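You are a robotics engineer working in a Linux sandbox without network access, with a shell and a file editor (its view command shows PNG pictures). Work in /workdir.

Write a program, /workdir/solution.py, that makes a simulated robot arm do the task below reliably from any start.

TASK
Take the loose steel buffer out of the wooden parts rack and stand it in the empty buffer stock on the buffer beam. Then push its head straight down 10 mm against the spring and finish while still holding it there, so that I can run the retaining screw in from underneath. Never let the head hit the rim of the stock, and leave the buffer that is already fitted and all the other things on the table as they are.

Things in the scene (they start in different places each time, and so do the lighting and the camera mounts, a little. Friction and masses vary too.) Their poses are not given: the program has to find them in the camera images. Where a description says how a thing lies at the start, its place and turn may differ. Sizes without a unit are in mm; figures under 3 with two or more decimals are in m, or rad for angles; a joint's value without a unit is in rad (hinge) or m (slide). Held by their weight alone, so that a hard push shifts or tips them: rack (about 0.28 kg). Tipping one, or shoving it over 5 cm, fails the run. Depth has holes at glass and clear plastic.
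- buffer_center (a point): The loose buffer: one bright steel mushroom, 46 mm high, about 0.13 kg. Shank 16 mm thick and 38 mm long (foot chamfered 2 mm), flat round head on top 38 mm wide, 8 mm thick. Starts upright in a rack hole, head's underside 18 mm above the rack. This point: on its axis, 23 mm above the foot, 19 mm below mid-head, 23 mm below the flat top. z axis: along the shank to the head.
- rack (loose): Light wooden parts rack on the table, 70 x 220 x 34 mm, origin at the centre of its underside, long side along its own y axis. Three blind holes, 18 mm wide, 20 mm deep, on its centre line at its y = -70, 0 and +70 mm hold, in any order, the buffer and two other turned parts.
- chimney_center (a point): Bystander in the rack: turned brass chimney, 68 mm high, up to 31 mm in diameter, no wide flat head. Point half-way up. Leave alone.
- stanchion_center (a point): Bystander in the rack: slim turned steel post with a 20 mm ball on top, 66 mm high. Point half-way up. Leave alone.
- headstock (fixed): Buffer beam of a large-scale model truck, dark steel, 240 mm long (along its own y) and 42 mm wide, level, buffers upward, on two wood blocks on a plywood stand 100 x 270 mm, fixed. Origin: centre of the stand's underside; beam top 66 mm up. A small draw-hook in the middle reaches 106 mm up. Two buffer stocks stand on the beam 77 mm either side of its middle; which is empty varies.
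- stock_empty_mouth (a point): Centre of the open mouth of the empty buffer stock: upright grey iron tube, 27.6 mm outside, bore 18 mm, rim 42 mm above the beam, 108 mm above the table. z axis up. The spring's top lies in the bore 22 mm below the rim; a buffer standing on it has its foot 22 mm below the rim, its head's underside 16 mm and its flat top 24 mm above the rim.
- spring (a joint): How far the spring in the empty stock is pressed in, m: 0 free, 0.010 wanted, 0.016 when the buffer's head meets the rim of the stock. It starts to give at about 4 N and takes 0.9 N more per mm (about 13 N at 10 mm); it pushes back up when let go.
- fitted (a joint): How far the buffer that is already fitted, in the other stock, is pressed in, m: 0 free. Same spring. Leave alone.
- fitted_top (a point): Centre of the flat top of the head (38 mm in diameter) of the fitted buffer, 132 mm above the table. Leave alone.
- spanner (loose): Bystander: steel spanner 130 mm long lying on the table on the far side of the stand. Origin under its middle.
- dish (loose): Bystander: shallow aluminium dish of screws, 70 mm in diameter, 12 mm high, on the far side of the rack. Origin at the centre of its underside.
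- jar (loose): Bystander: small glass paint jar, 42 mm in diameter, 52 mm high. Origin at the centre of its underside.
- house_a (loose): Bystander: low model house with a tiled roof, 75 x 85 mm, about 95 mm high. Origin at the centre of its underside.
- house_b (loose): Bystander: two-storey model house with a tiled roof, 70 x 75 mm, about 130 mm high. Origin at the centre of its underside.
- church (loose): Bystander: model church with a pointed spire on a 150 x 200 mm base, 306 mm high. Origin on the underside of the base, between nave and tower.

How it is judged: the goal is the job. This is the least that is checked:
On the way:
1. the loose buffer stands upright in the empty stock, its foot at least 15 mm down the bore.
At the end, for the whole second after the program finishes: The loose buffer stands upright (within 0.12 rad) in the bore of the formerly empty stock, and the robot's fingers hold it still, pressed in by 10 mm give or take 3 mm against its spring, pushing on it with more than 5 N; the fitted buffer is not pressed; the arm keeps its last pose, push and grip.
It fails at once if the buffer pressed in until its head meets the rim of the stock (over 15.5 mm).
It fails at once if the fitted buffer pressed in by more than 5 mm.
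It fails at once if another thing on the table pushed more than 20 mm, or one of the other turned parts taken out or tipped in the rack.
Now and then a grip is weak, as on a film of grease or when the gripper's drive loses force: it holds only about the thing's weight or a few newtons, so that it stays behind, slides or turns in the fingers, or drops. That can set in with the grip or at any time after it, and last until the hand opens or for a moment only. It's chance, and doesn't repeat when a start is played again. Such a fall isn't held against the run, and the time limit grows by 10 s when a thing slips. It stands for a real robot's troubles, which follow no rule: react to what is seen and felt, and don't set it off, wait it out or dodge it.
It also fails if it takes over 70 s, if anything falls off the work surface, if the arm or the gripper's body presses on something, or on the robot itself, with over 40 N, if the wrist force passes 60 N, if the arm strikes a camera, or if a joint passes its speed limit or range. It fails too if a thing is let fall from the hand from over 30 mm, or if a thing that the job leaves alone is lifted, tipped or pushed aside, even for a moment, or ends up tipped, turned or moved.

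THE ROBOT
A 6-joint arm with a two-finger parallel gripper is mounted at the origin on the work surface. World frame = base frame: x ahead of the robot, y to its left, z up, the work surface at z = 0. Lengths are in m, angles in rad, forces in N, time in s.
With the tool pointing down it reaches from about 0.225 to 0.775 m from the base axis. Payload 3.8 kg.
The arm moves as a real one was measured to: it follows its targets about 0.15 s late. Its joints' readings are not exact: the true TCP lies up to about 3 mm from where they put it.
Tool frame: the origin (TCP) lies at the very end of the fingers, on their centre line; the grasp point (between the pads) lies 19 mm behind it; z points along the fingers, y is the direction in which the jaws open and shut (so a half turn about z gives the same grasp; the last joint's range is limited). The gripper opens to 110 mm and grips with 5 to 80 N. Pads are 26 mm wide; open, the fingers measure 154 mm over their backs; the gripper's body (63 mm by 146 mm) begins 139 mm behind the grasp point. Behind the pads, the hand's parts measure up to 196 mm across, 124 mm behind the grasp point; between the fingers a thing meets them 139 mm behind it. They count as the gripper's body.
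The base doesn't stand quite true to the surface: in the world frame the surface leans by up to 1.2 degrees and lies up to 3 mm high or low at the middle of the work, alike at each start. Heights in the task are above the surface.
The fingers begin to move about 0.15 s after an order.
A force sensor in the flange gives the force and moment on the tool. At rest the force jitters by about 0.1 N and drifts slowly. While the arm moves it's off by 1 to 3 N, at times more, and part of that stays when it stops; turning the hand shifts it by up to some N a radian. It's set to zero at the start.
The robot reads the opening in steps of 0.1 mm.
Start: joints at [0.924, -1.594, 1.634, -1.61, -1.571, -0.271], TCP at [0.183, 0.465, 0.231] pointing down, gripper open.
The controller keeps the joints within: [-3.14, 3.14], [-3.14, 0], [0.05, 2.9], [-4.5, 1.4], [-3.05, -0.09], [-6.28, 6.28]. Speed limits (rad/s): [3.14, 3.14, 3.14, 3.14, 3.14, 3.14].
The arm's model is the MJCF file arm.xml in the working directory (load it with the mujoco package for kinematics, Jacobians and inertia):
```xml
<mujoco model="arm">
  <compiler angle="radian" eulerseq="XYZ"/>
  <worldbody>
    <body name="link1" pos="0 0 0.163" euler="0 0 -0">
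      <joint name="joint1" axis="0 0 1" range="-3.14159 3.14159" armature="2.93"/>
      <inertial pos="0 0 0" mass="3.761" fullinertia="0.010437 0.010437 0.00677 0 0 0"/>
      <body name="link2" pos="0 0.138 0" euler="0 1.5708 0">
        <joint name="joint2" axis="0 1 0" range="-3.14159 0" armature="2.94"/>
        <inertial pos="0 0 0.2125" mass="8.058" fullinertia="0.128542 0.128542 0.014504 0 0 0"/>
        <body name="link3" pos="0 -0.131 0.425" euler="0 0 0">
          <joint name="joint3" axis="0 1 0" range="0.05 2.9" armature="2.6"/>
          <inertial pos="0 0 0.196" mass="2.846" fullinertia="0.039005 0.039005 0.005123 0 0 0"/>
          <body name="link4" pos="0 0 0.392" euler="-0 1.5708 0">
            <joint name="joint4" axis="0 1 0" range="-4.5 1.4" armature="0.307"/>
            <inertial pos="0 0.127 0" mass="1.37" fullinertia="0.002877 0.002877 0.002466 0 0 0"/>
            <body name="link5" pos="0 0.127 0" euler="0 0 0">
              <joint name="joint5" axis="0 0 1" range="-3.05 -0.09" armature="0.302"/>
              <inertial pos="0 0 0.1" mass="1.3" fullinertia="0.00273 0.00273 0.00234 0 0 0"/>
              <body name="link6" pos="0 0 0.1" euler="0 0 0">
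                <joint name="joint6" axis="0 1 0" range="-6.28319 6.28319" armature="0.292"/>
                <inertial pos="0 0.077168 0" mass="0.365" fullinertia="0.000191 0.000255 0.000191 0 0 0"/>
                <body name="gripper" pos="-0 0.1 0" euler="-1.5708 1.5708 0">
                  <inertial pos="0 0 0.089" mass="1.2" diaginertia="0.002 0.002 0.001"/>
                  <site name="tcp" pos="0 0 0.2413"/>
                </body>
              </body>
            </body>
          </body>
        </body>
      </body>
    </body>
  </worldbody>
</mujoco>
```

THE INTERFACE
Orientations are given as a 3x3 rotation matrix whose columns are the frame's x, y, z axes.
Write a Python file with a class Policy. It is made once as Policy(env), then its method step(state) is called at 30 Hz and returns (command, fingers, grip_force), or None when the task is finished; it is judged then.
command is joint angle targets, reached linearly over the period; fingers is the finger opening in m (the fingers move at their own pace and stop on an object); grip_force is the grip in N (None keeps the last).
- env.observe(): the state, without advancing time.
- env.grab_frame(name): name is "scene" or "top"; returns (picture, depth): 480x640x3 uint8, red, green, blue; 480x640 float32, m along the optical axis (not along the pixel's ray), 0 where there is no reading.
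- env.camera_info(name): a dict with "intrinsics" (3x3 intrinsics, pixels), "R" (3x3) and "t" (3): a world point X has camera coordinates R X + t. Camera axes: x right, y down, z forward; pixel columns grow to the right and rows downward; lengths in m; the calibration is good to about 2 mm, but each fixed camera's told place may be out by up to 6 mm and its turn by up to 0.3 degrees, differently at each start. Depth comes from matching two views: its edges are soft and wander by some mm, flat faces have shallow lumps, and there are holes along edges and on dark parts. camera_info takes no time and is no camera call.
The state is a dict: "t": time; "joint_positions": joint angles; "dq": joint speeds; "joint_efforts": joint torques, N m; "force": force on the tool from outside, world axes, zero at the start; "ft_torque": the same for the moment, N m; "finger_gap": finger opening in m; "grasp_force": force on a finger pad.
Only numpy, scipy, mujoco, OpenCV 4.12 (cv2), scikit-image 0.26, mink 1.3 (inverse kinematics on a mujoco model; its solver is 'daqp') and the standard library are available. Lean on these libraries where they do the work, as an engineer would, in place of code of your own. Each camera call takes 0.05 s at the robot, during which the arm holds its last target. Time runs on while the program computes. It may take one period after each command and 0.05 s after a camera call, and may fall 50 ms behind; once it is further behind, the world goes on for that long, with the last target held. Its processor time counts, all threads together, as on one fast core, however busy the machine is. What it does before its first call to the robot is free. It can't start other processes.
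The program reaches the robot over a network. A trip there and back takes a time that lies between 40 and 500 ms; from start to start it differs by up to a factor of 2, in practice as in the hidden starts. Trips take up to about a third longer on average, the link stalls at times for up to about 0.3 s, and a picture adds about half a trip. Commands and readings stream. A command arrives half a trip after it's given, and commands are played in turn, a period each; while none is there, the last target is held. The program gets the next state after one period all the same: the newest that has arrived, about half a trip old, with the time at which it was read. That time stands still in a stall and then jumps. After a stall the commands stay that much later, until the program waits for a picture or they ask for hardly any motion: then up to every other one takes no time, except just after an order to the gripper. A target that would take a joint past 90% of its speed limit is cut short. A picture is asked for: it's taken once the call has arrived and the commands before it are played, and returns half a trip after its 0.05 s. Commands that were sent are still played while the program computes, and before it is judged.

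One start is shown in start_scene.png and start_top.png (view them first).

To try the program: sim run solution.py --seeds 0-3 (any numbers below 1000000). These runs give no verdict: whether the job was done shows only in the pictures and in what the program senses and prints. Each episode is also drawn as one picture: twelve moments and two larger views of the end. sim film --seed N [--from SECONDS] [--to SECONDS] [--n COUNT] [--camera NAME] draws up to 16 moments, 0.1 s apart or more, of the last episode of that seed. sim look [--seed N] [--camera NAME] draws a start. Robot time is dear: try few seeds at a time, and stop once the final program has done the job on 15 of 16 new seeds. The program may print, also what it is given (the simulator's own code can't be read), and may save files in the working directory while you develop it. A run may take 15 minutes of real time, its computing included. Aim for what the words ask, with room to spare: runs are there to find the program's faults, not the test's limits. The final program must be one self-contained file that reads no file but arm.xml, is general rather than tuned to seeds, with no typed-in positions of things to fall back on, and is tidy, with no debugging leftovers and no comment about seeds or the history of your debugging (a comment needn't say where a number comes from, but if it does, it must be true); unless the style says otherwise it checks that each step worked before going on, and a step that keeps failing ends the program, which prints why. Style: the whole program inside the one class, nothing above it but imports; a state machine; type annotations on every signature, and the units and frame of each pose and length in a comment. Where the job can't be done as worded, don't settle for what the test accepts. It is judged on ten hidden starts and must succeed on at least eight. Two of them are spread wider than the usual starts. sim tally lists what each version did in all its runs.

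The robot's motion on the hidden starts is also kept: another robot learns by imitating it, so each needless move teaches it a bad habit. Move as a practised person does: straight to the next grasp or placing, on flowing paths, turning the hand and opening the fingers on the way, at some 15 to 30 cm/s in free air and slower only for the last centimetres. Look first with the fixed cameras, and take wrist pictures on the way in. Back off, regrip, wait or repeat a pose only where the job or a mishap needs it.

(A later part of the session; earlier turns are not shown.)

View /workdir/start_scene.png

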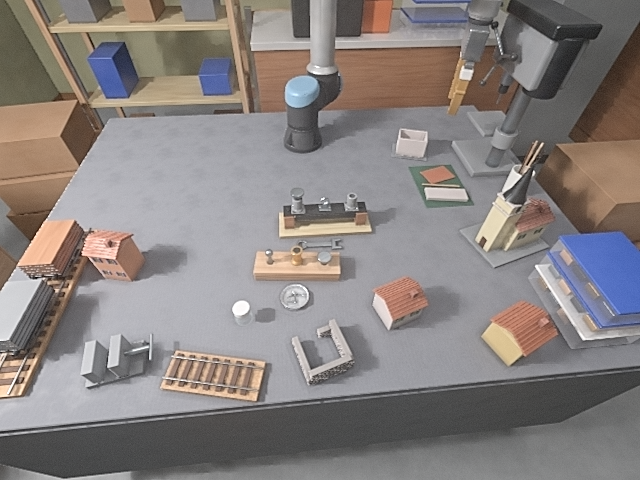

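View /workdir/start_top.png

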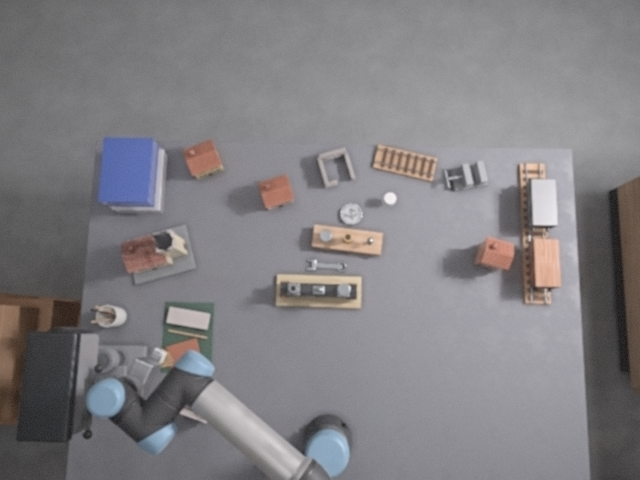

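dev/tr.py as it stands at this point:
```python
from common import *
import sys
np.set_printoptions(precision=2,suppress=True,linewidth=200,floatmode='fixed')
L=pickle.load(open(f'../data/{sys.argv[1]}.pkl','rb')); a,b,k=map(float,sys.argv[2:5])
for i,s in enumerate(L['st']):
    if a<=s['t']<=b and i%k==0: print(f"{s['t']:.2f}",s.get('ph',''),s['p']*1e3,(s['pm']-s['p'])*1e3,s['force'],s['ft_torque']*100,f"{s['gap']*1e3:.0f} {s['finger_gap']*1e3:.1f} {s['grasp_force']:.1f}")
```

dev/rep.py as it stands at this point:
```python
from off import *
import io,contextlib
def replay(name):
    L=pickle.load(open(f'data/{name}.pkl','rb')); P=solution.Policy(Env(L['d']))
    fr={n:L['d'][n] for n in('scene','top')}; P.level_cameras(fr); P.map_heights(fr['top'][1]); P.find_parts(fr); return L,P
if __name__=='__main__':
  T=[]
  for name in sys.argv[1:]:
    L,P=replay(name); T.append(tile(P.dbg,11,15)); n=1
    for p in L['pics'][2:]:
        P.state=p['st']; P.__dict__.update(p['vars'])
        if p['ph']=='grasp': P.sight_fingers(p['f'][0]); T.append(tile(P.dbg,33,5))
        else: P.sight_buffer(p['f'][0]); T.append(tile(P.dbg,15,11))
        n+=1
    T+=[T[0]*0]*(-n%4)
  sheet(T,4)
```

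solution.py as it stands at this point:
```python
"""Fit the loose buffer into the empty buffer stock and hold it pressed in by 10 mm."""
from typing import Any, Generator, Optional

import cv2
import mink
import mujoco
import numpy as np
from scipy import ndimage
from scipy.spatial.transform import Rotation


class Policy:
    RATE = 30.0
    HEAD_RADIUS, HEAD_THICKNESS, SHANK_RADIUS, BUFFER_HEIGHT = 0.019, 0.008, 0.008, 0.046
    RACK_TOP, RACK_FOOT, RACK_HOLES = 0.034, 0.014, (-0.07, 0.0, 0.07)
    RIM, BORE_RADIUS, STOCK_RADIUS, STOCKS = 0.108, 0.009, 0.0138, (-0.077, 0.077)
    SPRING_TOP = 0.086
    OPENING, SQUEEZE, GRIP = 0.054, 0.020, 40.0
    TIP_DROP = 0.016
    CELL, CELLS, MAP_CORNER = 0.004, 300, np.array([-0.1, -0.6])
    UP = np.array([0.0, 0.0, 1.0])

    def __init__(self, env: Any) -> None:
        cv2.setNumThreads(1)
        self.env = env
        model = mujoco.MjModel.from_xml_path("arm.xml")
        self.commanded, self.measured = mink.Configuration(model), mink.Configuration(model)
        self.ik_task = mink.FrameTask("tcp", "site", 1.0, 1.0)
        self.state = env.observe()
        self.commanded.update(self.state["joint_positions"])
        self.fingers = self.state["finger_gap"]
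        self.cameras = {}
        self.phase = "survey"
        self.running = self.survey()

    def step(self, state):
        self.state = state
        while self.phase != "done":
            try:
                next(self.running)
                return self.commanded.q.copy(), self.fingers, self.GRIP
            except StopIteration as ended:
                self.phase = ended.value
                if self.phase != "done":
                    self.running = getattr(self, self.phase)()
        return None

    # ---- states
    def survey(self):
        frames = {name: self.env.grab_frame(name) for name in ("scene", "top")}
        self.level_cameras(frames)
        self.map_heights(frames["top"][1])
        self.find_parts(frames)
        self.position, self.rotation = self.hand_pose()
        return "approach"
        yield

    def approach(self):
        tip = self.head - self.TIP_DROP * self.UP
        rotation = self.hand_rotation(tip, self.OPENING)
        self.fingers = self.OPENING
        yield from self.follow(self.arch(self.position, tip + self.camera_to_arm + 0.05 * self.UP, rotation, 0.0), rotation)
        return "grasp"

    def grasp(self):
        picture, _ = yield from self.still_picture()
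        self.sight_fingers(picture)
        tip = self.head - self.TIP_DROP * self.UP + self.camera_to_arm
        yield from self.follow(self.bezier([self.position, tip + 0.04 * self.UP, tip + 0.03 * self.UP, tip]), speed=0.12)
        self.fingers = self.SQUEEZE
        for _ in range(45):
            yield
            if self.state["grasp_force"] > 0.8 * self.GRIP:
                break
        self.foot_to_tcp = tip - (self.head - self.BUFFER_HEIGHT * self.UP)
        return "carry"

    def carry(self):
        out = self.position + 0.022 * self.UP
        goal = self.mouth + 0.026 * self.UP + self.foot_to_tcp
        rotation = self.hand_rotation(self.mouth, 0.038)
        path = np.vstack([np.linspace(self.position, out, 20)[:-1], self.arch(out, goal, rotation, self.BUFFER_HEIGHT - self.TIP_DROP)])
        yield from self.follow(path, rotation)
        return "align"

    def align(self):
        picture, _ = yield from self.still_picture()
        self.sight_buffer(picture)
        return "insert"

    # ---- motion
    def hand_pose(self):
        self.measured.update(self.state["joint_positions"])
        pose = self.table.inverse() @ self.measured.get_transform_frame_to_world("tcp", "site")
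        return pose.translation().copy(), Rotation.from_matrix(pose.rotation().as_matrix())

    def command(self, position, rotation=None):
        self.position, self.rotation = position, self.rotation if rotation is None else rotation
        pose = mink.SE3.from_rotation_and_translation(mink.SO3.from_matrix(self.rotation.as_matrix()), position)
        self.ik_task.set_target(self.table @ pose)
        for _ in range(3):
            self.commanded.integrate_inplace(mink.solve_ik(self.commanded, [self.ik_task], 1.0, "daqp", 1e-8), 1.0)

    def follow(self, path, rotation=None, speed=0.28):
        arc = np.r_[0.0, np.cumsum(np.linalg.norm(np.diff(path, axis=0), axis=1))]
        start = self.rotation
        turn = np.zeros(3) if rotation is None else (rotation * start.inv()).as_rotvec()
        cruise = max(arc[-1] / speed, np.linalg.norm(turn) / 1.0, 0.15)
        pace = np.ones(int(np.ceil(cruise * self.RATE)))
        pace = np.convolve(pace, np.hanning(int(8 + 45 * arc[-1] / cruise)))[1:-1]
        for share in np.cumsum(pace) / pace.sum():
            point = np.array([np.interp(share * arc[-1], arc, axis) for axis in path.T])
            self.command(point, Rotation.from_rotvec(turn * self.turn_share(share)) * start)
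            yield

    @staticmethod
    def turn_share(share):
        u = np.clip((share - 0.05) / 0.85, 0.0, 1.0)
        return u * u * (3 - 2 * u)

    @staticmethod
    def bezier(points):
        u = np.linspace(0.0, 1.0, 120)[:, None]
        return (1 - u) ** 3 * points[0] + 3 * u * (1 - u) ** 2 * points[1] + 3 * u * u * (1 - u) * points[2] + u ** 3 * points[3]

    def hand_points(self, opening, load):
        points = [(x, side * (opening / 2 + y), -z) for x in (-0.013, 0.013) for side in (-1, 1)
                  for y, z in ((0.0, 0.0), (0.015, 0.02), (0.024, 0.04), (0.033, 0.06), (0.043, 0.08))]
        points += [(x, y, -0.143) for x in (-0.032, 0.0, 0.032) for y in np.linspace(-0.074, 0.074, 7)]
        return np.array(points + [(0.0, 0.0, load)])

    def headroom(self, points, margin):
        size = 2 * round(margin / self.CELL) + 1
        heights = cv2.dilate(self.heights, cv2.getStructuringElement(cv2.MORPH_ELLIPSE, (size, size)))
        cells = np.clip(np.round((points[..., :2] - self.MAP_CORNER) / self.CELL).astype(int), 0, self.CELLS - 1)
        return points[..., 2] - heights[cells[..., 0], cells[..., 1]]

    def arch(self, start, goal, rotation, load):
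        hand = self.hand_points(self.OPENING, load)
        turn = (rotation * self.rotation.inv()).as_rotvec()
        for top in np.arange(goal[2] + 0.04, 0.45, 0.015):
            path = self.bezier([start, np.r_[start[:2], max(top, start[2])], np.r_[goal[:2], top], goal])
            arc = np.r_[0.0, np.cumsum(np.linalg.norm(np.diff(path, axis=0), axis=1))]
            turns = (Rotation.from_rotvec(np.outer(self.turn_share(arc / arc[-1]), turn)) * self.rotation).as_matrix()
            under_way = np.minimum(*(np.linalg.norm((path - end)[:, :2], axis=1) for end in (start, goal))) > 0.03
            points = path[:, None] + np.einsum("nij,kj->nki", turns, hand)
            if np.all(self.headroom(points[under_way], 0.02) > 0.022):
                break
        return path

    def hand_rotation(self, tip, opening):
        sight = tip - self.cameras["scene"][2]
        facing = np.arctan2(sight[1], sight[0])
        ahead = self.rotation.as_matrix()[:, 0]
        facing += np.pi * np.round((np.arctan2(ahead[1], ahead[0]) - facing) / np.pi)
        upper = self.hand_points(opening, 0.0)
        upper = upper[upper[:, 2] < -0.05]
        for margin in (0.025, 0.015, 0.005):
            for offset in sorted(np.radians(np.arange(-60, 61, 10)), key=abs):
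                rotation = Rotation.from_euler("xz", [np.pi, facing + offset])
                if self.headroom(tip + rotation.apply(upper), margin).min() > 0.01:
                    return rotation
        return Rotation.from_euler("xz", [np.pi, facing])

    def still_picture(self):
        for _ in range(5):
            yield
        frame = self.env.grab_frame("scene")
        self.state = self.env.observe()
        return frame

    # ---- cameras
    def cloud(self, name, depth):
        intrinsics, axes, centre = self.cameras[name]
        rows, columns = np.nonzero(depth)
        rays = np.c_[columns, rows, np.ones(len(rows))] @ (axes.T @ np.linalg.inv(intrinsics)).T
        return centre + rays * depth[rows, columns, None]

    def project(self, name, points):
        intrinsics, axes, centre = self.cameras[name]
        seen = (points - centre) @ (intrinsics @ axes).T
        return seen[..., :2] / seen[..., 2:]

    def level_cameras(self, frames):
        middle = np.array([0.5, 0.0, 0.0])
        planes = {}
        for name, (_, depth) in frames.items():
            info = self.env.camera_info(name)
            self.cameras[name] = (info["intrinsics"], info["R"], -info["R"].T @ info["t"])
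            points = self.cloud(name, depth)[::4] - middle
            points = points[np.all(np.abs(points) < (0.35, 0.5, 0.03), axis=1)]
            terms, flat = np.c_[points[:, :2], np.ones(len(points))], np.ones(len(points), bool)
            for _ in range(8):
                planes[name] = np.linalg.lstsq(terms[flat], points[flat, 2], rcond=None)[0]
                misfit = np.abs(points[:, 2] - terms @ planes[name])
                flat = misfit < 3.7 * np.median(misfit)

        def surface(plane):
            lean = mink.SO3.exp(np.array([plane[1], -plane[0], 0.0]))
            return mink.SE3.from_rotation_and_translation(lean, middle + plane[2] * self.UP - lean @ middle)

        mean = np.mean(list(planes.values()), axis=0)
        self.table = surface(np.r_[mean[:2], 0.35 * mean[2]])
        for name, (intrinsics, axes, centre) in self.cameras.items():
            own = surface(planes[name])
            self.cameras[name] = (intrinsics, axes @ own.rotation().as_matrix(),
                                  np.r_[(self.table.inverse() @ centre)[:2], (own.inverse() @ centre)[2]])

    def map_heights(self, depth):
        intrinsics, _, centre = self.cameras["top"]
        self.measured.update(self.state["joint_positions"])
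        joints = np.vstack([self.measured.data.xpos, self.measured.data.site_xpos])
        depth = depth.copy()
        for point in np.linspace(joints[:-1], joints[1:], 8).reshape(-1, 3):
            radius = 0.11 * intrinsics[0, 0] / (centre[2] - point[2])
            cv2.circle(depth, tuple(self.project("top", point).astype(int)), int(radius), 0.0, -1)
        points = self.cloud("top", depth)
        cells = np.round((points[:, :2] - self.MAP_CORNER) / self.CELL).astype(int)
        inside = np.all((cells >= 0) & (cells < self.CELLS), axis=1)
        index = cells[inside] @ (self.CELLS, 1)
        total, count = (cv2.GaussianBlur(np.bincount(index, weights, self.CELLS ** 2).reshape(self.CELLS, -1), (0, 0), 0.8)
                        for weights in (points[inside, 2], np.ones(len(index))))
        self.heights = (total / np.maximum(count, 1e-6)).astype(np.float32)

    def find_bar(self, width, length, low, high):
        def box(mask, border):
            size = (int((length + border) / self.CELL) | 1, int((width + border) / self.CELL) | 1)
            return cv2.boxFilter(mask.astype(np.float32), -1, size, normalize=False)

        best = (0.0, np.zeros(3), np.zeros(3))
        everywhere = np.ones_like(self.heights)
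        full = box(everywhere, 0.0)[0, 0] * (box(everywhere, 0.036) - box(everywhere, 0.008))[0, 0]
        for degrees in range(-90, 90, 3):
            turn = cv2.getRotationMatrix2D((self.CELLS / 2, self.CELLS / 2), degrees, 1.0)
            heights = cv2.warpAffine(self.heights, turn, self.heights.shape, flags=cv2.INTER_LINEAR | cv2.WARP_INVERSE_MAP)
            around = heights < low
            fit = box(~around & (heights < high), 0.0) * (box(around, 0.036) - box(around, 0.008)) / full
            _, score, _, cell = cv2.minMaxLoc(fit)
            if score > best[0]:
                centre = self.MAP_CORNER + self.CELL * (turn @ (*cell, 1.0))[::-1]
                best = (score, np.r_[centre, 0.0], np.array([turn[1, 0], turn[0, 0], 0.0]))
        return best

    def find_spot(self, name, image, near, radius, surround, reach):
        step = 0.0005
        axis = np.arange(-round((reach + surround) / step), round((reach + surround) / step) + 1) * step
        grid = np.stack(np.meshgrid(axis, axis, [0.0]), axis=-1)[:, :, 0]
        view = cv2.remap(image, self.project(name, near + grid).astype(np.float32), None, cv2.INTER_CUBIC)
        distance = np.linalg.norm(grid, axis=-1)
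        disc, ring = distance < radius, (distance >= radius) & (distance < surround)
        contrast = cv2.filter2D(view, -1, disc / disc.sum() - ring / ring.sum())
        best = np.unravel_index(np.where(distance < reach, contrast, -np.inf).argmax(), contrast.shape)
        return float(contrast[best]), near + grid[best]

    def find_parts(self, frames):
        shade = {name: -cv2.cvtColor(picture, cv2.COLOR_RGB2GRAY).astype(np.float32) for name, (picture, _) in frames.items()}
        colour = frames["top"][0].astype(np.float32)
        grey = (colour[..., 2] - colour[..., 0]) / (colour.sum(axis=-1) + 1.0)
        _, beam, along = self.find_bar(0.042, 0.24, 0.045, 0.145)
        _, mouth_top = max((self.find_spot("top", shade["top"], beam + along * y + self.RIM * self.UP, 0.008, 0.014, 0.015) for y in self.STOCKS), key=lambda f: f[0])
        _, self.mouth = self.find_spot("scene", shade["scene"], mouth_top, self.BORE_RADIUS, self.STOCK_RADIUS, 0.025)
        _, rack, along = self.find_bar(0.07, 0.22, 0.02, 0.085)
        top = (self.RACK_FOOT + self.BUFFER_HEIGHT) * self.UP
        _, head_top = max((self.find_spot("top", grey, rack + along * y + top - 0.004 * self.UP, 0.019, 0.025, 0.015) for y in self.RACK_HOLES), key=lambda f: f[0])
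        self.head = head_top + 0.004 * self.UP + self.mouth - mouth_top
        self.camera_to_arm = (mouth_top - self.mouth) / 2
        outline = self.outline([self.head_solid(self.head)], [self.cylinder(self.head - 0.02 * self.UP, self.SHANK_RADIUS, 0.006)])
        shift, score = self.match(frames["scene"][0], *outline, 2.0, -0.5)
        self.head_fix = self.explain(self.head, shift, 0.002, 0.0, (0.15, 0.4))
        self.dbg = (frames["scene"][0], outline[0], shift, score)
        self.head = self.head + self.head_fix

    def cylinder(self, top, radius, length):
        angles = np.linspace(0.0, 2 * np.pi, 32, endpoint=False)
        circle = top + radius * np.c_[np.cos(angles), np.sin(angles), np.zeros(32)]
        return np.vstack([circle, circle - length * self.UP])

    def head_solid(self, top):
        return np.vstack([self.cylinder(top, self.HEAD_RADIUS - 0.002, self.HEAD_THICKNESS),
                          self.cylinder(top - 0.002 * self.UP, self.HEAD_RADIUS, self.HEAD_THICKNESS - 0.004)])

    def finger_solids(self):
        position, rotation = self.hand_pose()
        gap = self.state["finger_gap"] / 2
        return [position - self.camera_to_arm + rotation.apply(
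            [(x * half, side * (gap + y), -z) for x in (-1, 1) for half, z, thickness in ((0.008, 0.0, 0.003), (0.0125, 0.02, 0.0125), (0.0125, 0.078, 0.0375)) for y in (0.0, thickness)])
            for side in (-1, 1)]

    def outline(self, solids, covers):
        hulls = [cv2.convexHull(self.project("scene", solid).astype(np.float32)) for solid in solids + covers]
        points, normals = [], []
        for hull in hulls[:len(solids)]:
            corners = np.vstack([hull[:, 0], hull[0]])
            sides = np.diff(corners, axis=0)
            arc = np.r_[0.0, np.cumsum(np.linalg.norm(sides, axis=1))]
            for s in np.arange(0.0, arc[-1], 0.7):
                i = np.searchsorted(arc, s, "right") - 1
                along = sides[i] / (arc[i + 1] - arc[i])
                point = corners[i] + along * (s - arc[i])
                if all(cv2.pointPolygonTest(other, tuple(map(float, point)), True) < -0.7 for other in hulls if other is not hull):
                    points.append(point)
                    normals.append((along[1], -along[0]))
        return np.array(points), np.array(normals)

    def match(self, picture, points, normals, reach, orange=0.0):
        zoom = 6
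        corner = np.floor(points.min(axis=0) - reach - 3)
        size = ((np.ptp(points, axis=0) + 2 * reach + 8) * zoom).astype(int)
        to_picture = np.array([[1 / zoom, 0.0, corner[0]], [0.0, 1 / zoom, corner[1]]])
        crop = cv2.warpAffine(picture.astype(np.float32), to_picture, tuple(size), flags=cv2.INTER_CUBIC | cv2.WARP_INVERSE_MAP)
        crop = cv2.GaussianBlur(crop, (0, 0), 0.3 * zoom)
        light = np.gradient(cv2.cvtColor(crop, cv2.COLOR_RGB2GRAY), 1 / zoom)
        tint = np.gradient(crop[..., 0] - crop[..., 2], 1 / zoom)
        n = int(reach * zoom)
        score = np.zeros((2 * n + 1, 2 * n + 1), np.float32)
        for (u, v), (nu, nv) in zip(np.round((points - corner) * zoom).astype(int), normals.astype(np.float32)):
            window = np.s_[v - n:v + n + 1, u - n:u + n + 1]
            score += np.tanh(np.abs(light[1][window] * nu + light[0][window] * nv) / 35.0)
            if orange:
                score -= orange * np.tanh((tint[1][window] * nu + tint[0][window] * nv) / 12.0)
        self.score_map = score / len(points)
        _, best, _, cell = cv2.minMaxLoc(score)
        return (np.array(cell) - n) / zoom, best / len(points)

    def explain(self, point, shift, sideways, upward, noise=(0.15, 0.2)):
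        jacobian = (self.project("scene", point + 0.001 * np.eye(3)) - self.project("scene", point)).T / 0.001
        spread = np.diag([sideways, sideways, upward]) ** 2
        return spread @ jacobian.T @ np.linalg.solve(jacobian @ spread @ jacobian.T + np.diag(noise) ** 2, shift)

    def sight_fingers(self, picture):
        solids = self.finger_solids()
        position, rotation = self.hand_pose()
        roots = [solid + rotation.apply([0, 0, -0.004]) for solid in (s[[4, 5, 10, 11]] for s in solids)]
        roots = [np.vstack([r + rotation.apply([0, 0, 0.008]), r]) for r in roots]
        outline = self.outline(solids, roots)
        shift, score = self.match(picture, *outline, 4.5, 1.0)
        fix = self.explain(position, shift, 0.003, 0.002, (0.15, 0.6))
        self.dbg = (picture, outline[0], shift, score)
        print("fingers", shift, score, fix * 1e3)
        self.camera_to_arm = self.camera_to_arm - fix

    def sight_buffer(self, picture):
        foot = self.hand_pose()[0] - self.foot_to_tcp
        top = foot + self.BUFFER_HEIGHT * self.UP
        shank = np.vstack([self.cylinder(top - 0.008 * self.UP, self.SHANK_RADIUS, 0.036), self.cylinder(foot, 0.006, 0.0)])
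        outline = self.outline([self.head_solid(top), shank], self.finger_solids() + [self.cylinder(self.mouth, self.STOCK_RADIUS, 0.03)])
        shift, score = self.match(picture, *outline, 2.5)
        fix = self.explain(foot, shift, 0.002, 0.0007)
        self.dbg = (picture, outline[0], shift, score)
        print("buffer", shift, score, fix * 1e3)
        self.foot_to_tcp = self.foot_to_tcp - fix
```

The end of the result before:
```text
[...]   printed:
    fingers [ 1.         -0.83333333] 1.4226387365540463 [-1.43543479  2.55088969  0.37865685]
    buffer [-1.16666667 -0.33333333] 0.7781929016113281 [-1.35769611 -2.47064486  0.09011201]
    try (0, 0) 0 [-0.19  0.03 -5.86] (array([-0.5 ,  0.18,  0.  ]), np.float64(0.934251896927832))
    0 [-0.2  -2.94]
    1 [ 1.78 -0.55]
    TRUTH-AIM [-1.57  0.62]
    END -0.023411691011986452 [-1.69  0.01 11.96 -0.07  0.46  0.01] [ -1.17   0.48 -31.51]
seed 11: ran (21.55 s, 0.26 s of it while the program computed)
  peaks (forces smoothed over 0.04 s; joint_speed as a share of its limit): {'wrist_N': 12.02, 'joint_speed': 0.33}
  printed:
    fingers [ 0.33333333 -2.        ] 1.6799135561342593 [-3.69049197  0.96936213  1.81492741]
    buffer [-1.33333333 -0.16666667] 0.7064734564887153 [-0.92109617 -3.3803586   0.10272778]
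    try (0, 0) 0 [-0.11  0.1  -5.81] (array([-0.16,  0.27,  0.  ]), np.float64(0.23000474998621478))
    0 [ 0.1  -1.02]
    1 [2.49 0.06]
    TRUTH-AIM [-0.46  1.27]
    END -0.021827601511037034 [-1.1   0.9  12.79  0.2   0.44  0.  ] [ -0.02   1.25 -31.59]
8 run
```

```bash
cd /workdir; python - <<'E'
s=open('dev/rep.py').read()
s=s.replace("for p in L['pics'][2:]:","for p in L['pics'][3:4]:").replace("T.append(tile(P.dbg,11,15)); n=1","n=0").replace("    T+=[T[0]*0]*(-n%4)\n","").replace("tile(P.dbg,15,11)","tile(P.dbg,20,11)")
open('dev/rep.py','w').write(s)
E
python dev/rep.py r4 r5 r6 r7 r8 r9 r10 r11; cd dev; python tr.py r9 3 8 3
```

View /tmp/a.png

```text
buffer [-1.   0.2] 0.8201866149902344 [-0.  -2.7 -0.1]
buffer [0.3 0. ] 0.8878344272045379 [ 0.1  0.9 -0. ]
buffer [ 1.2 -0.7] 0.6192949735201322 [-1.3  3.4  0.3]
buffer [ 0.  -0.5] 0.8264040361370957 [-1.4  0.2  0.2]
buffer [-0.3  0.5] 0.7011362471670475 [ 1.4 -1.3 -0.3]
buffer [-2.3  2. ] 0.465503724416097 [ 4.9 -5.2 -0.4]
buffer [-1.2 -0.3] 0.7781929016113281 [-1.4 -2.5  0.1]
buffer [-1.3 -0.2] 0.7064734564887153 [-0.9 -3.4  0.1]
3.17 grasp [454.78 286.78  92.39] [-0.18 -0.72  1.64] [-2.17  4.80 -0.05] [-1.52  1.45  0.73] 54 53.9 0.0
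3.30 grasp [455.24 288.77  86.02] [-0.63 -2.70  7.97] [-1.98  4.94  0.04] [-2.53  0.60  0.36] 54 53.9 0.0
3.39 grasp [455.55 290.11  75.35] [-0.88 -3.84 18.31] [-2.02  4.27  0.09] [-3.66  1.14  1.05] 54 53.9 0.0
3.48 grasp [455.64 290.49  63.81] [-0.66 -3.44 27.96] [-2.86  3.85 -0.07] [-4.70  1.10  0.71] 54 53.9 0.0
3.59 grasp [455.65 290.56  53.03] [-0.27 -1.85 32.03] [-2.04  4.19  0.14] [-0.26  1.03  0.76] 54 53.9 0.0
3.68 grasp [455.65 290.56  46.34] [-0.01 -0.77 29.94] [-2.98  3.88 -0.34] [0.90 0.48 1.31] 54 53.9 0.0
3.79 grasp [455.65 290.56  44.60] [ 0.05 -0.21 19.81] [-2.20  3.41 -0.81] [-0.72 -0.33  1.78] 54 53.9 0.0
3.90 grasp [455.65 290.56  44.56] [-0.05 -0.08  9.16] [-2.33  3.92 -0.80] [-0.64  0.72  0.31] 20 53.9 0.0
4.00 grasp [455.65 290.56  44.56] [-0.10 -0.07  3.18] [-1.86  5.03 -0.81] [-0.59  0.61  0.41] 20 53.9 0.0
4.10 grasp [455.65 290.56  44.56] [-0.10 -0.06  0.83] [-2.12  4.74 -0.76] [-2.46  0.96 -0.32] 20 53.9 0.0
4.19 grasp [455.65 290.56  44.56] [-0.06 -0.10  0.23] [-2.72  4.16  0.82] [-45.86  22.17   0.10] 20 44.9 0.8
4.30 carry [455.65 290.56  44.72] [ 0.08  0.00 -0.00] [-2.63  4.30  1.58] [-10.04   5.77   0.66] 20 32.7 40.0
4.39 carry [455.65 290.56  47.03] [ 0.10  0.00 -2.32] [-2.74  4.08  1.66] [-12.85  10.43   0.92] 20 32.7 40.0
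4.50 carry [455.65 290.56  55.39] [  0.10  -0.00 -10.66] [-2.73  4.12  1.37] [-11.70   7.79   0.53] 20 32.7 40.0
4.58 carry [455.74 290.26  72.15] [ -0.14   0.28 -27.16] [-1.68  4.96 -2.65] [ 16.23 -22.84   1.44] 20 32.7 40.0
4.70 carry [457.87 283.02  94.67] [ -2.48   7.53 -46.12] [-1.62  4.43 -3.40] [ 27.39 -17.29   1.45] 20 32.7 40.0
4.79 carry [462.90 265.95 115.24] [ -7.49  24.59 -58.56] [-1.87  4.95 -2.69] [ 23.59 -14.58   2.78] 20 32.7 40.0
4.89 carry [469.37 243.96 130.95] [-13.54  45.20 -59.32] [-2.44  6.35 -2.37] [18.59  8.72  0.56] 20 32.7 40.0
5.00 carry [476.45 219.93 143.06] [-17.76  60.95 -49.59] [-2.71  5.46 -2.27] [24.14  8.32  1.51] 20 32.7 40.0
5.10 carry [483.82 194.87 152.68] [-20.19  70.27 -39.76] [-2.16  5.31 -0.97] [14.79  5.75  0.69] 20 32.7 40.0
5.20 carry [491.37 169.25 160.49] [-21.51  75.11 -31.64] [-3.17  4.93 -0.67] [5.94 2.63 1.24] 20 32.7 40.0
5.28 carry [499.02 143.27 166.92] [-23.45  81.69 -27.41] [-2.37  4.32 -1.87] [3.14 2.14 1.49] 20 32.7 40.0
5.39 carry [506.73 117.05 172.22] [-23.34  81.24 -21.59] [-2.00  4.96 -1.45] [-0.68  1.67  0.34] 20 32.7 40.0
5.50 carry [514.50  90.68 176.59] [-23.01  80.06 -17.13] [-4.76  5.27 -1.36] [0.12 1.15 1.40] 20 32.7 40.0
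5.60 carry [522.29  64.19 180.14] [-23.21  80.67 -14.08] [-2.99  4.22 -1.22] [-1.14  1.00 -0.09] 20 32.7 40.0
5.70 carry [530.11  37.63 182.96] [-23.34  81.10 -11.46] [-3.54  3.01 -2.27] [-2.55 -0.67 -0.60] 20 32.7 40.0
5.80 carry [537.95  11.00 185.10] [-23.44  81.40  -9.14] [-3.59  4.34 -2.29] [-2.17  0.56 -0.25] 20 32.7 40.0
5.90 carry [545.80 -15.66 186.59] [-23.51  81.64  -7.01] [-3.47  5.18 -2.02] [-2.53 -1.22 -0.64] 20 32.7 40.0
5.97 carry [553.66 -42.35 187.45] [-26.16  90.65  -5.88] [-4.09  5.86 -1.79] [-1.86 -0.58 -1.19] 20 32.7 40.0
6.09 carry [561.52 -69.06 187.64] [-24.25  84.12  -3.10] [-2.85  4.85 -1.61] [-1.98  0.79 -2.81] 20 32.7 40.0
6.17 carry [569.38 -95.76 187.10] [-26.23  90.85  -1.29] [-3.48  4.45 -2.10] [-2.64  0.46 -1.51] 20 32.7 40.0
6.30 carry [ 577.23 -122.43  185.70] [-23.61  81.96   1.46] [-4.60  4.55 -1.59] [-1.11 -0.53 -1.80] 20 32.7 40.0
6.40 carry [ 585.02 -148.87  183.19] [-23.55  81.71   4.21] [-5.39  4.58 -2.11] [-2.27  0.39 -2.59] 20 32.7 40.0
6.50 carry [ 592.14 -173.05  179.27] [-22.81  79.19   7.61] [-2.99  6.11 -0.97] [-1.95  0.76 -2.76] 20 32.7 40.0
6.59 carry [ 597.43 -191.05  174.10] [-20.92  72.75  11.57] [-5.20  5.34 -1.62] [-3.91 -0.10 -2.37] 20 32.7 40.0
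6.69 carry [ 600.10 -200.10  168.50] [-15.89  55.61  14.74] [-4.55  4.20 -2.51] [-10.27  -2.85  -3.63] 20 32.7 40.0
6.79 carry [ 600.58 -201.73  165.06] [-9.49 33.45 14.40] [-4.87  3.75 -2.17] [-20.02  -4.50  -2.95] 20 32.7 40.0
6.90 carry [ 600.59 -201.78  164.56] [-4.07 14.21  9.45] [-3.86  3.32 -1.66] [-28.74  -7.38  -3.30] 20 32.7 40.0
7.00 align [ 600.59 -201.78  164.56] [-1.49  4.67  4.36] [-5.67  3.39 -1.80] [-22.79  -5.16  -2.75] 20 32.7 40.0
7.08 insert [ 600.58 -201.77  164.51] [-0.11  0.10 -0.07] [-4.32  3.66 -2.69] [-10.79  -1.17  -3.56] 20 32.7 40.0
7.42 insert [ 600.20 -201.35  162.74] [ 0.31 -0.36  1.67] [-4.72  4.36 -2.06] [-3.06  0.30 -2.88] 20 32.7 40.0
7.53 insert [ 598.96 -200.02  156.99] [ 1.55 -1.70  7.39] [-4.47  4.23 -1.98] [-2.18  0.44 -2.90] 20 32.7 40.0
7.62 insert [ 597.35 -198.30  149.57] [ 3.10 -3.31 14.32] [-4.73  4.50 -1.52] [-4.46 -1.74 -3.47] 20 32.7 40.0
7.72 insert [ 596.11 -196.96  143.83] [ 3.76 -4.02 17.23] [-4.42  4.04 -0.91] [-5.06 -1.85 -3.14] 20 32.7 40.0
7.82 insert [ 595.73 -196.55  142.05] [ 3.04 -3.26 13.90] [-4.69  4.56 -1.91] [-3.03 -0.16 -2.87] 20 32.7 40.0
7.89 insert [ 595.71 -196.54  142.01] [ 1.93 -2.11  8.97] [-4.89  4.56 -2.73] [-1.78  0.94 -2.70] 20 32.7 40.0
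```

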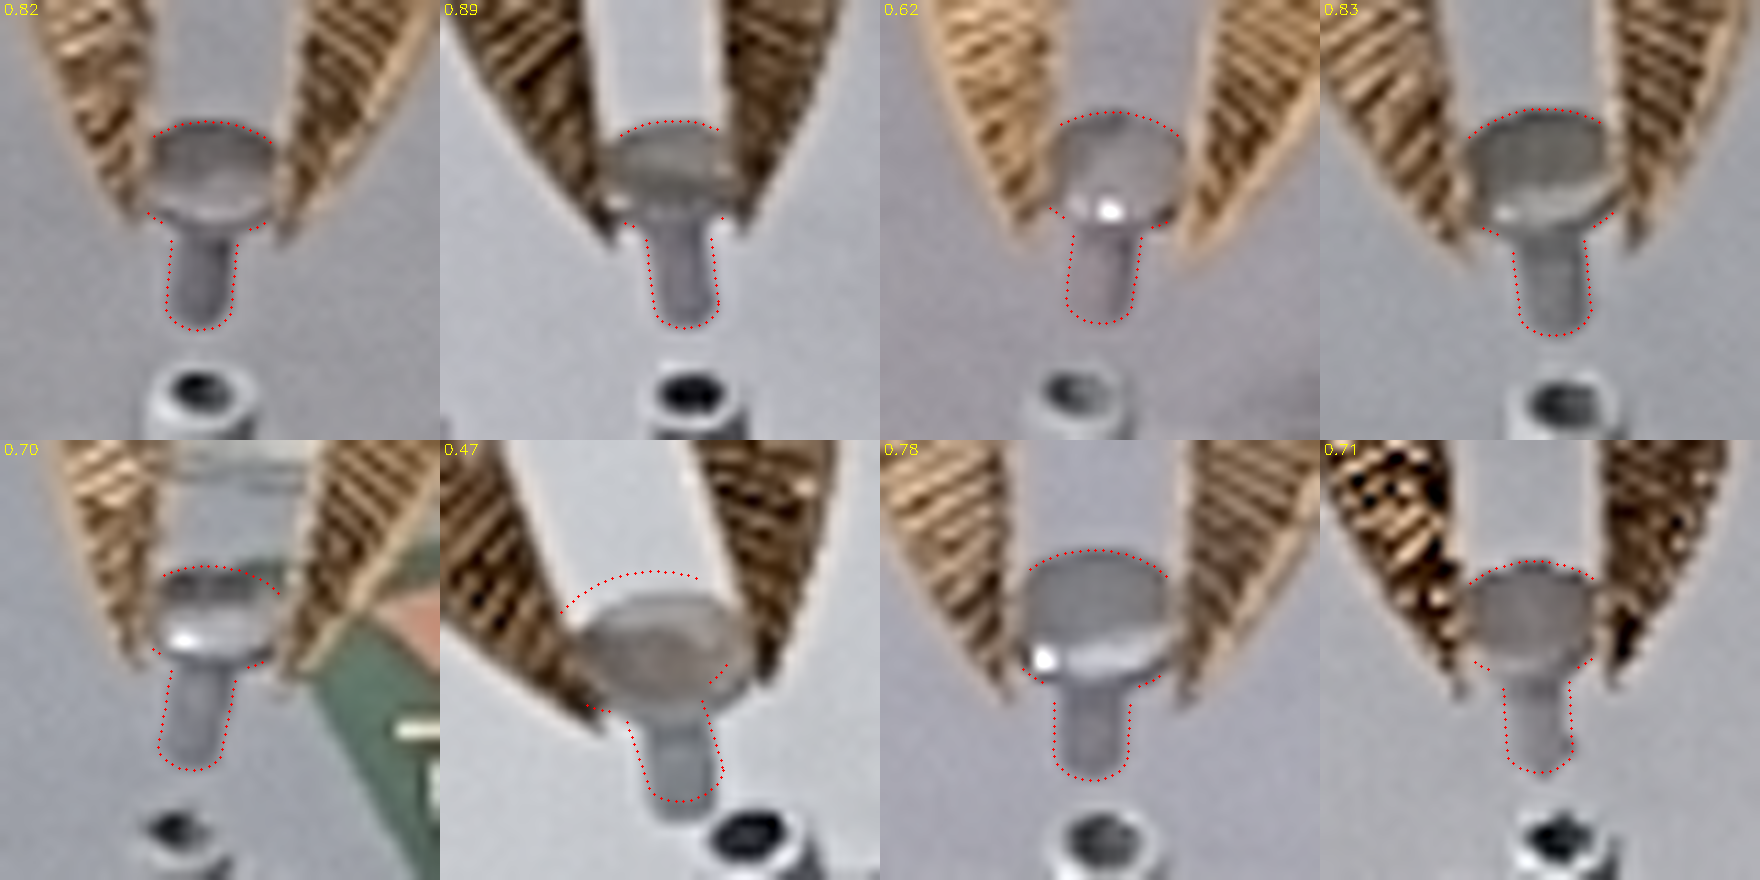

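```bash
cd /workdir; cat > dev/d9.py <<'E'
from rep import *
L,P=replay('r9'); print(P.head*1e3,P.mouth*1e3,P.camera_to_arm*1e3); T=[tile(P.dbg,11,20)]
for p in L['pics'][2:4]:
    print({k:(v*1e3 if k!='rotation' else v.as_euler('xyz',True)) for k,v in p['vars'].items()})
    P.state=p['st']; P.__dict__.update(p['vars']); print(P.hand_pose()[0]*1e3); P.sight_fingers(p['f'][0]); T.append(tile(P.dbg,44,5))
for n in('scene','top'): print(P.cameras[n][2],L['d'][n+'_info']['t'], load(9)[n+'_info']['t'])
sheet(T,3)
E
python dev/d9.py; cd dev; python tr.py r9 0 3.2 8
```

View /tmp/a.png

```text
[444.4 293.1  60. ] [ 589.3 -199.3  108. ] [10.2 -7.   0. ]
{'mouth': array([ 589.3, -199.3,  108. ]), 'head': array([444.4, 293.1,  60. ]), 'camera_to_arm': array([10.2, -7. ,  0. ]), 'position': array([454.6, 286.1,  94. ]), 'rotation': array([-180. ,    0. ,  -25.2])}
[454.6 286.1  94.1]
fingers [-1.7  0.2] 1.4751583365506904 [-1.  -4.5 -0.6]
{'mouth': array([ 589.3, -199.3,  108. ]), 'head': array([444.4, 293.1,  60. ]), 'camera_to_arm': array([11.3, -2.5,  0.6]), 'position': array([ 600.6, -201.8,  164.6]), 'rotation': array([-180. ,    0. ,   14.2]), 'foot_to_tcp': array([11.3, -2.5, 30.6])}
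[ 600.5 -201.7  164.4]
fingers [-0.8  1. ] 1.580404702719156 [ 1.7 -1.9 -0.6]
[ 1.2 -0.1  0.7] [-0.1 -0.4  1.3] [-0.1 -0.4  1.3]
[0.3 0.  1.8] [0.  0.7 1.7] [0.  0.7 1.7]
0.00 approach [185.76 462.67 238.08] [-0.02  0.02  0.01] [0.00 0.00 0.00] [ 0.12 -0.31 -0.29] 54 110.5 0.0
0.88 approach [198.87 454.05 232.91] [-13.12   8.63   5.19] [-0.06  0.05 -0.18] [ 0.25  0.28 -0.21] 54 110.5 0.0
1.18 approach [244.04 424.38 214.43] [-49.97  32.92  20.42] [-1.29  0.50  0.37] [ 9.70 14.71 -0.25] 54 55.3 0.0
1.45 approach [292.83 392.34 193.41] [-58.46  38.83  25.13] [-0.64  0.73  0.17] [0.85 2.43 0.76] 54 54.1 0.0
1.72 approach [341.22 360.54 171.15] [-58.38  38.85  26.72] [-0.35  1.67  0.34] [-0.91  0.53  2.20] 54 53.9 0.0
1.98 approach [388.96 329.19 146.94] [-57.65  38.38  28.96] [ 0.53  2.42 -0.44] [-1.90 -0.64  3.18] 54 53.9 0.0
2.24 approach [434.53 299.25 118.69] [-56.80  37.85  34.30] [-1.59  5.30  1.66] [-0.94  0.68  4.03] 54 53.9 0.0
2.52 approach [454.50 286.13  95.39] [-29.18  19.65  29.54] [-2.03  4.73  0.12] [-6.13 -6.01  2.71] 54 53.9 0.0
2.78 grasp [454.62 286.06  94.00] [-2.68  1.66  5.25] [-1.78  4.07 -0.56] [-8.28 -9.73  1.19] 54 53.9 0.0
```

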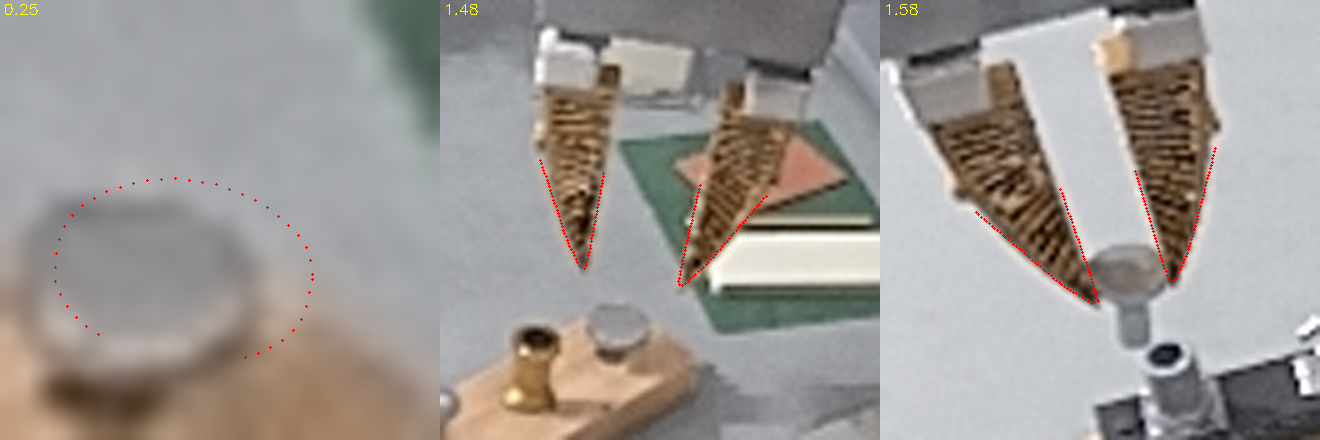

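```bash
cd /workdir; cat > dev/d9.py <<'E'
from rep import *
import glob
T=[]
for name in ['r9','r4','r5','r6','r7','r8','r10','r11','q0','q1','q2','q3']:
    L,P=replay(name); fr=L['d']
    sh=-cv2.cvtColor(fr['top'][0],cv2.COLOR_RGB2GRAY).astype(np.float32)
    sc,beam,al=P.find_bar(.042,.24,.045,.145)
    r=[P.find_spot('top',sh,beam+al*y+.108*P.UP,.008,.014,.03) for y in P.STOCKS]
    k=np.argmax([x[0] for x in r]); e=r[k][1]-beam-al*P.STOCKS[k]
    s2,rack,a2=P.find_bar(.07,.22,.02,.085)
    print(name,round(sc,2),round(s2,2),[round(x[0]) for x in r],(e@al*1e3).round(1),(np.cross(al,e)[2]*1e3).round(1),(r[k][1]-P.mouth)*1e3)
    i,j=((beam[:2]-P.MAP_CORNER)/P.CELL).astype(int)
    h=cv2.resize(cv2.applyColorMap(np.clip(P.heights[i-20:i+20,j-45:j+45]/.14*255,0,255).astype(np.uint8),cv2.COLORMAP_TURBO),None,fx=5,fy=5)
    for q in [beam+al*y for y in(-.12,-.077,0,.077,.12)]: cv2.circle(h,tuple((((q[:2]-P.MAP_CORNER)/P.CELL-[i-20,j-45]+.5)*5).astype(int)[::-1]),3,(255,255,255),-1)
    cv2.circle(h,tuple((((r[k][1][:2]-P.MAP_CORNER)/P.CELL-[i-20,j-45]+.5)*5).astype(int)[::-1]),3,(0,0,0),-1)
    T.append(h)
sheet(T,4)
E
python dev/d9.py
```

View /tmp/a.png

```text
r9 0.87 0.93 [50, 41] -14.8 -2.5 [ 20.  -14.5   0. ]
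r4 0.87 0.93 [47, 34] -3.7 -3.3 [-4.   0.5  0. ]
r5 0.94 0.95 [57, 59] -0.2 1.5 [-0.5  0.5  0. ]
r6 0.88 0.96 [46, 23] 1.8 -2.3 [-1.5  0.   0. ]
r7 0.94 0.97 [32, 63] -3.1 0.5 [-5.5 -1.5  0. ]
r8 0.86 0.94 [46, 47] -1.4 0.8 [ 0. -9.  0.]
r10 0.9 0.96 [44, 24] 1.5 4.9 [-0.5 -9.   0. ]
r11 0.85 0.96 [62, 33] 1.6 1.6 [-10.5   2.    0. ]
q0 0.92 0.96 [37, 57] -1.5 1.0 [5.  4.5 0. ]
q1 0.87 0.95 [51, 32] 4.9 7.2 [-6.5 10.   0. ]
q2 0.92 0.93 [56, 41] -4.9 -1.1 [5.  2.5 0. ]
q3 0.92 0.88 [54, 60] 1.7 3.9 [ 1. -4.  0.]
```

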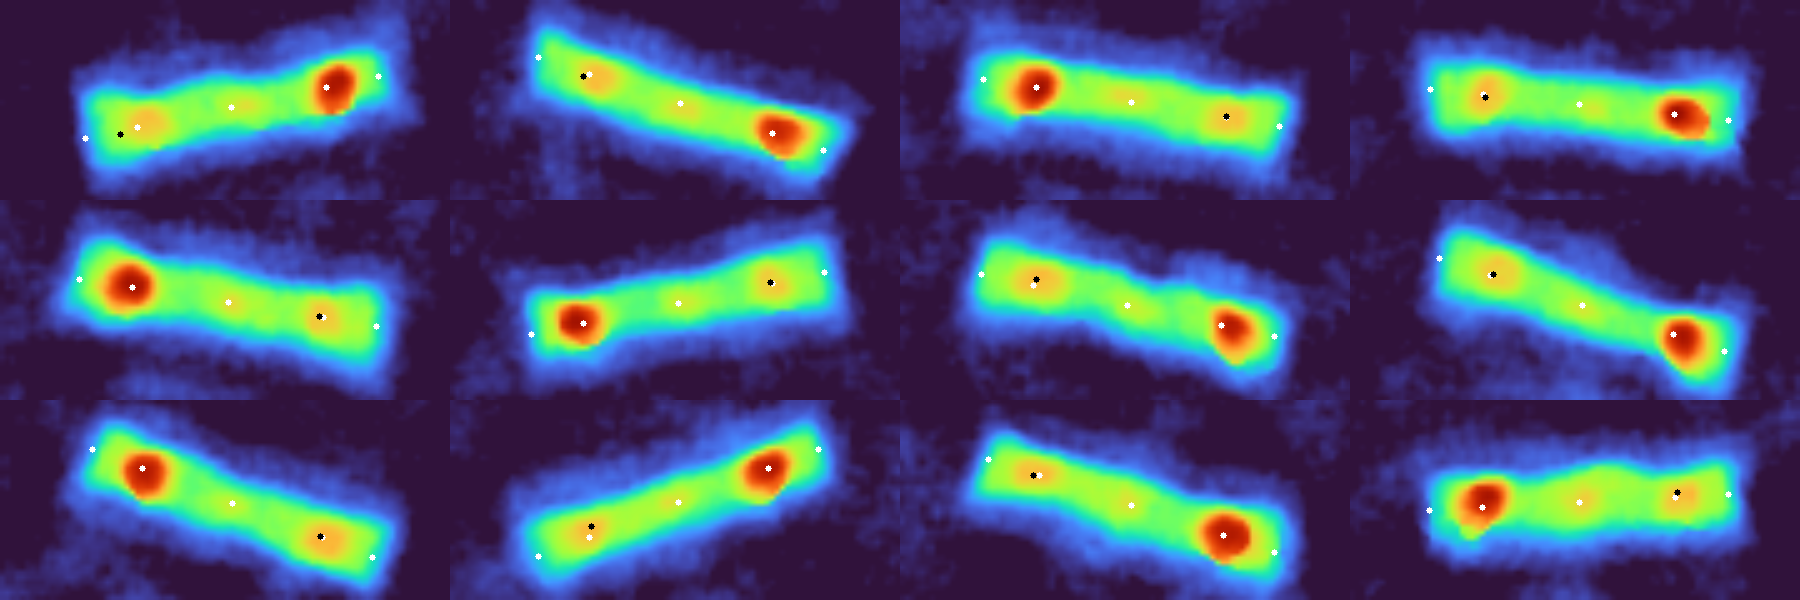

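```bash
cd /workdir; python - <<'E'
s=open('solution.py').read()
a=s.index('    def find_spot('); b=s.index('    def cylinder(')
s=s[:a]+'''    def find_spot(self, name, image, near, radius, surround, reach):
        step = 0.0005
        n, m = round((reach + surround) / step), round(surround / step)
        grid = np.moveaxis(np.mgrid[-n:n + 1, -n:n + 1, 0:1], 0, -1)[:, :, 0] * step
        view = cv2.remap(image, self.project(name, near + grid).astype(np.float32), None, cv2.INTER_CUBIC)
        x, y = np.mgrid[-m:m + 1, -m:m + 1] * step
        disc = np.hypot(x, y) < radius
        ring = ~disc & (np.hypot(x, y) < surround)
        sectors = [ring & (x * np.cos(a) + y * np.sin(a) > 0.8 * np.hypot(x, y)) for a in np.arange(6) * np.pi / 3]
        contrasts = np.array([cv2.filter2D(view, -1, disc / disc.sum() - sector / sector.sum()) for sector in sectors])
        contrast = np.where(np.linalg.norm(grid, axis=-1) < reach, contrasts.mean(axis=0) - self.LAM * contrasts.std(axis=0), -np.inf)
        best = np.unravel_index(contrast.argmax(), contrast.shape)
        return float(contrast[best]), near + grid[best]
    LAM=1.0

    def find_parts(self, frames):
        shade = {name: -cv2.cvtColor(picture, cv2.COLOR_RGB2GRAY).astype(np.float32) for name, (picture, _) in frames.items()}
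        colour = frames["top"][0].astype(np.float32)
        grey = (colour[..., 2] - colour[..., 0]) / (colour.sum(axis=-1) + 1.0)
        _, beam, along = self.find_bar(0.042, 0.24, 0.045, 0.145)
        stocks = beam + np.outer(self.STOCKS, along) + self.RIM * self.UP
        a, mouth_top = self.find_spot("top", shade["top"], stocks[self.headroom(stocks, 0.012).argmax()], 0.008, 0.014, 0.02)
        b, self.mouth = self.find_spot("scene", shade["scene"], mouth_top, self.BORE_RADIUS, self.STOCK_RADIUS, 0.025)
        _, rack, along = self.find_bar(0.07, 0.22, 0.02, 0.085)
        top = (self.RACK_FOOT + self.BUFFER_HEIGHT) * self.UP
        hs = [self.find_spot("top", grey, rack + along * y + top - 0.004 * self.UP, 0.019, 0.025, 0.018) for y in self.RACK_HOLES]
        _, head_top = max(hs, key=lambda f: f[0])
        self.info = (a, b, np.sort([h[0] for h in hs]) * 100, self.headroom(stocks, 0.012) * 1e3)
        self.head = head_top + 0.004 * self.UP + self.mouth - mouth_top
        self.camera_to_arm = (mouth_top - self.mouth) / 2
        outline = self.outline([self.head_solid(self.head)], [self.cylinder(self.head - 0.02 * self.UP, self.SHANK_RADIUS, 0.006)])
        shift, score = self.match(frames["scene"][0], *outline, 2.0, -0.5)
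        self.head_fix = self.explain(self.head, shift, 0.002, 0.0, (0.15, 0.4))
        self.dbg = (frames["scene"][0], outline[0], shift, score)
        self.head = self.head + self.head_fix

'''+s[b:]
open('solution.py','w').write(s)
E
cat > dev/e1.py <<'E'
from rep import *
from scipy.spatial.transform import Rotation
for name in ['r9','r4','r5','r6','r7','r8','r10','r11','q0','q1','q2','q3']:
    L,P=replay(name); print(name,np.round(P.info[:2]),P.info[2:],P.camera_to_arm*1e3,P.head_fix*1e3,round(P.dbg[3],2))
R=[]
for name in ['r4','r5','r6','r7','r8','r10','r11']:
    L,P=replay(name); g,h=L['pics'][2:4]; tr=L['truth']; row=[]
    sh=-cv2.cvtColor(L['d']['scene'][0],cv2.COLOR_RGB2GRAY).astype(np.float32)
    m0=h['vars']['mouth']; ms=[]
    for lam in (0,1,2): P.LAM=lam; ms.append((P.find_spot('scene',sh,m0,.009,.0138,.005)[1]-m0)[:2]*1e3)
    P.state=h['st']; P.__dict__.update(h['vars']); carry=m0+P.foot_to_tcp
    with contextlib.redirect_stdout(io.StringIO()):
        P.sight_buffer(h['f'][0]); foot=P.hand_pose()[0]-h['vars']['foot_to_tcp']; fb=P.explain(foot,P.dbg[2],.1,0)
        P.sight_fingers(h['f'][0]); ff=P.explain(foot,P.dbg[2],.1,0)
    n=P.table.rotation().as_matrix()[:,2]; dz=(n[:2]-np.radians([-.46,.68]))@(m0-P.head)[:2]
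    zc=L['zc']+L['aim'][2]-carry[2]+.022
    r=np.r_[(tr-carry)[:2],(tr-carry+fb)[:2],(tr-carry+ff)[:2],zc,dz]*1e3; R.append(r); print(name,r,*ms)
print(np.mean(R,0),np.std(R,0))
E
python dev/e1.py
```

```text
r9 [ 43. 124.] (array([-0.7,  2.4,  6.2]), array([ 15.8, -23.7])) [4.  2.8 0. ] [-1.3  1.9  0. ] 0.74
r4 [38. 72.] (array([-3. ,  1.2,  5.2]), array([ 15.4, -18. ])) [-1.8  0.5  0. ] [1.7 1.6 0. ] 0.87
r5 [ 51. 109.] (array([-2.1,  1.5,  5.5]), array([-26. ,  16.7])) [-0.5  0.3  0. ] [-1.4  2.8  0. ] 0.93
r6 [39. 50.] (array([-1.2,  1.5,  4.3]), array([ 12.7, -28. ])) [-1.  0.  0.] [ 0.3 -0.9  0. ] 0.71
r7 [56. 83.] (array([-2.5,  0.8,  5.1]), array([-25. ,  16.9])) [-2.7 -0.5  0. ] [0. 0. 0.] 0.76
r8 [35. 65.] (array([-1.8,  1.2,  5.2]), array([-25.8,  17.8])) [ 0.3 -4.2  0. ] [0.1 1.3 0. ] 0.69
r10 [35. 77.] (array([-0.5,  1.7,  5.9]), array([ 13.7, -21.7])) [-0.2 -4.5  0. ] [-0.1  2.5  0. ] 0.68
r11 [56. 89.] (array([-0.5,  1.7,  5.4]), array([ 18.6, -24.7])) [-5.   1.2  0. ] [-0.3  5.4  0. ] 0.72
q0 [48. 49.] (array([-0.2,  1.3,  5.2]), array([-22.3,  11.7])) [2.3 2.3 0. ] [-2.   0.1  0. ] 0.65
q1 [ 39. 141.] (array([-2. ,  1.2,  5. ]), array([ 14.1, -23.5])) [-2.7  5.   0. ] [0.  1.8 0. ] 0.93
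q2 [47. 74.] (array([-1.6,  0.6,  5. ]), array([ 14.4, -22.5])) [3.  1.5 0. ] [0.1 1.3 0. ] 0.73
q3 [ 53. 107.] (array([-1.7,  1.1,  5.3]), array([-24.5,  13.7])) [ 1.  -1.8  0. ] [-1.7  1.8  0. ] 0.8
r4 [-0.7  4.4 -0.4  1.6 -3.6  4.2 -0.8 -0.5] [0. 0.] [-0.5  0.5] [-1.  1.]
r5 [ 1.8 -0.2  2.   0.7 -1.8  0.1  1.8 -0.7] [0. 0.] [0.5 0. ] [0.5 0.5]
r6 [ 1.8 -1.7 -0.2  2.1 -0.9  1.8  0.1  0.8] [0. 0.] [0.  0.5] [-1.   1.5]
r7 [ 0.5  0.4 -1.3  0.6  1.2  1.1 -0.1 -0.3] [0. 0.] [0. 0.] [ 0.  -0.5]
r8 [-0.7  2.9  1.4  1.3  0.3  4.5 -0.4  0.9] [0. 0.] [-0.5  0.5] [-0.5  0.5]
r10 [-0.2  3.1 -1.8  0.6  0.   1.4 -1.5 -1.2] [0. 0.] [-0.5  0.5] [-0.5  0.5]
r11 [ 0.5  4.7 -0.7  1.2 -2.1  1.3  0.1  0.4] [0. 0.] [0. 0.] [0. 0.]
[ 0.4  1.9 -0.2  1.1 -1.   2.1 -0.1 -0.1] [1.  2.3 1.3 0.5 1.5 1.5 1.  0.7]
```

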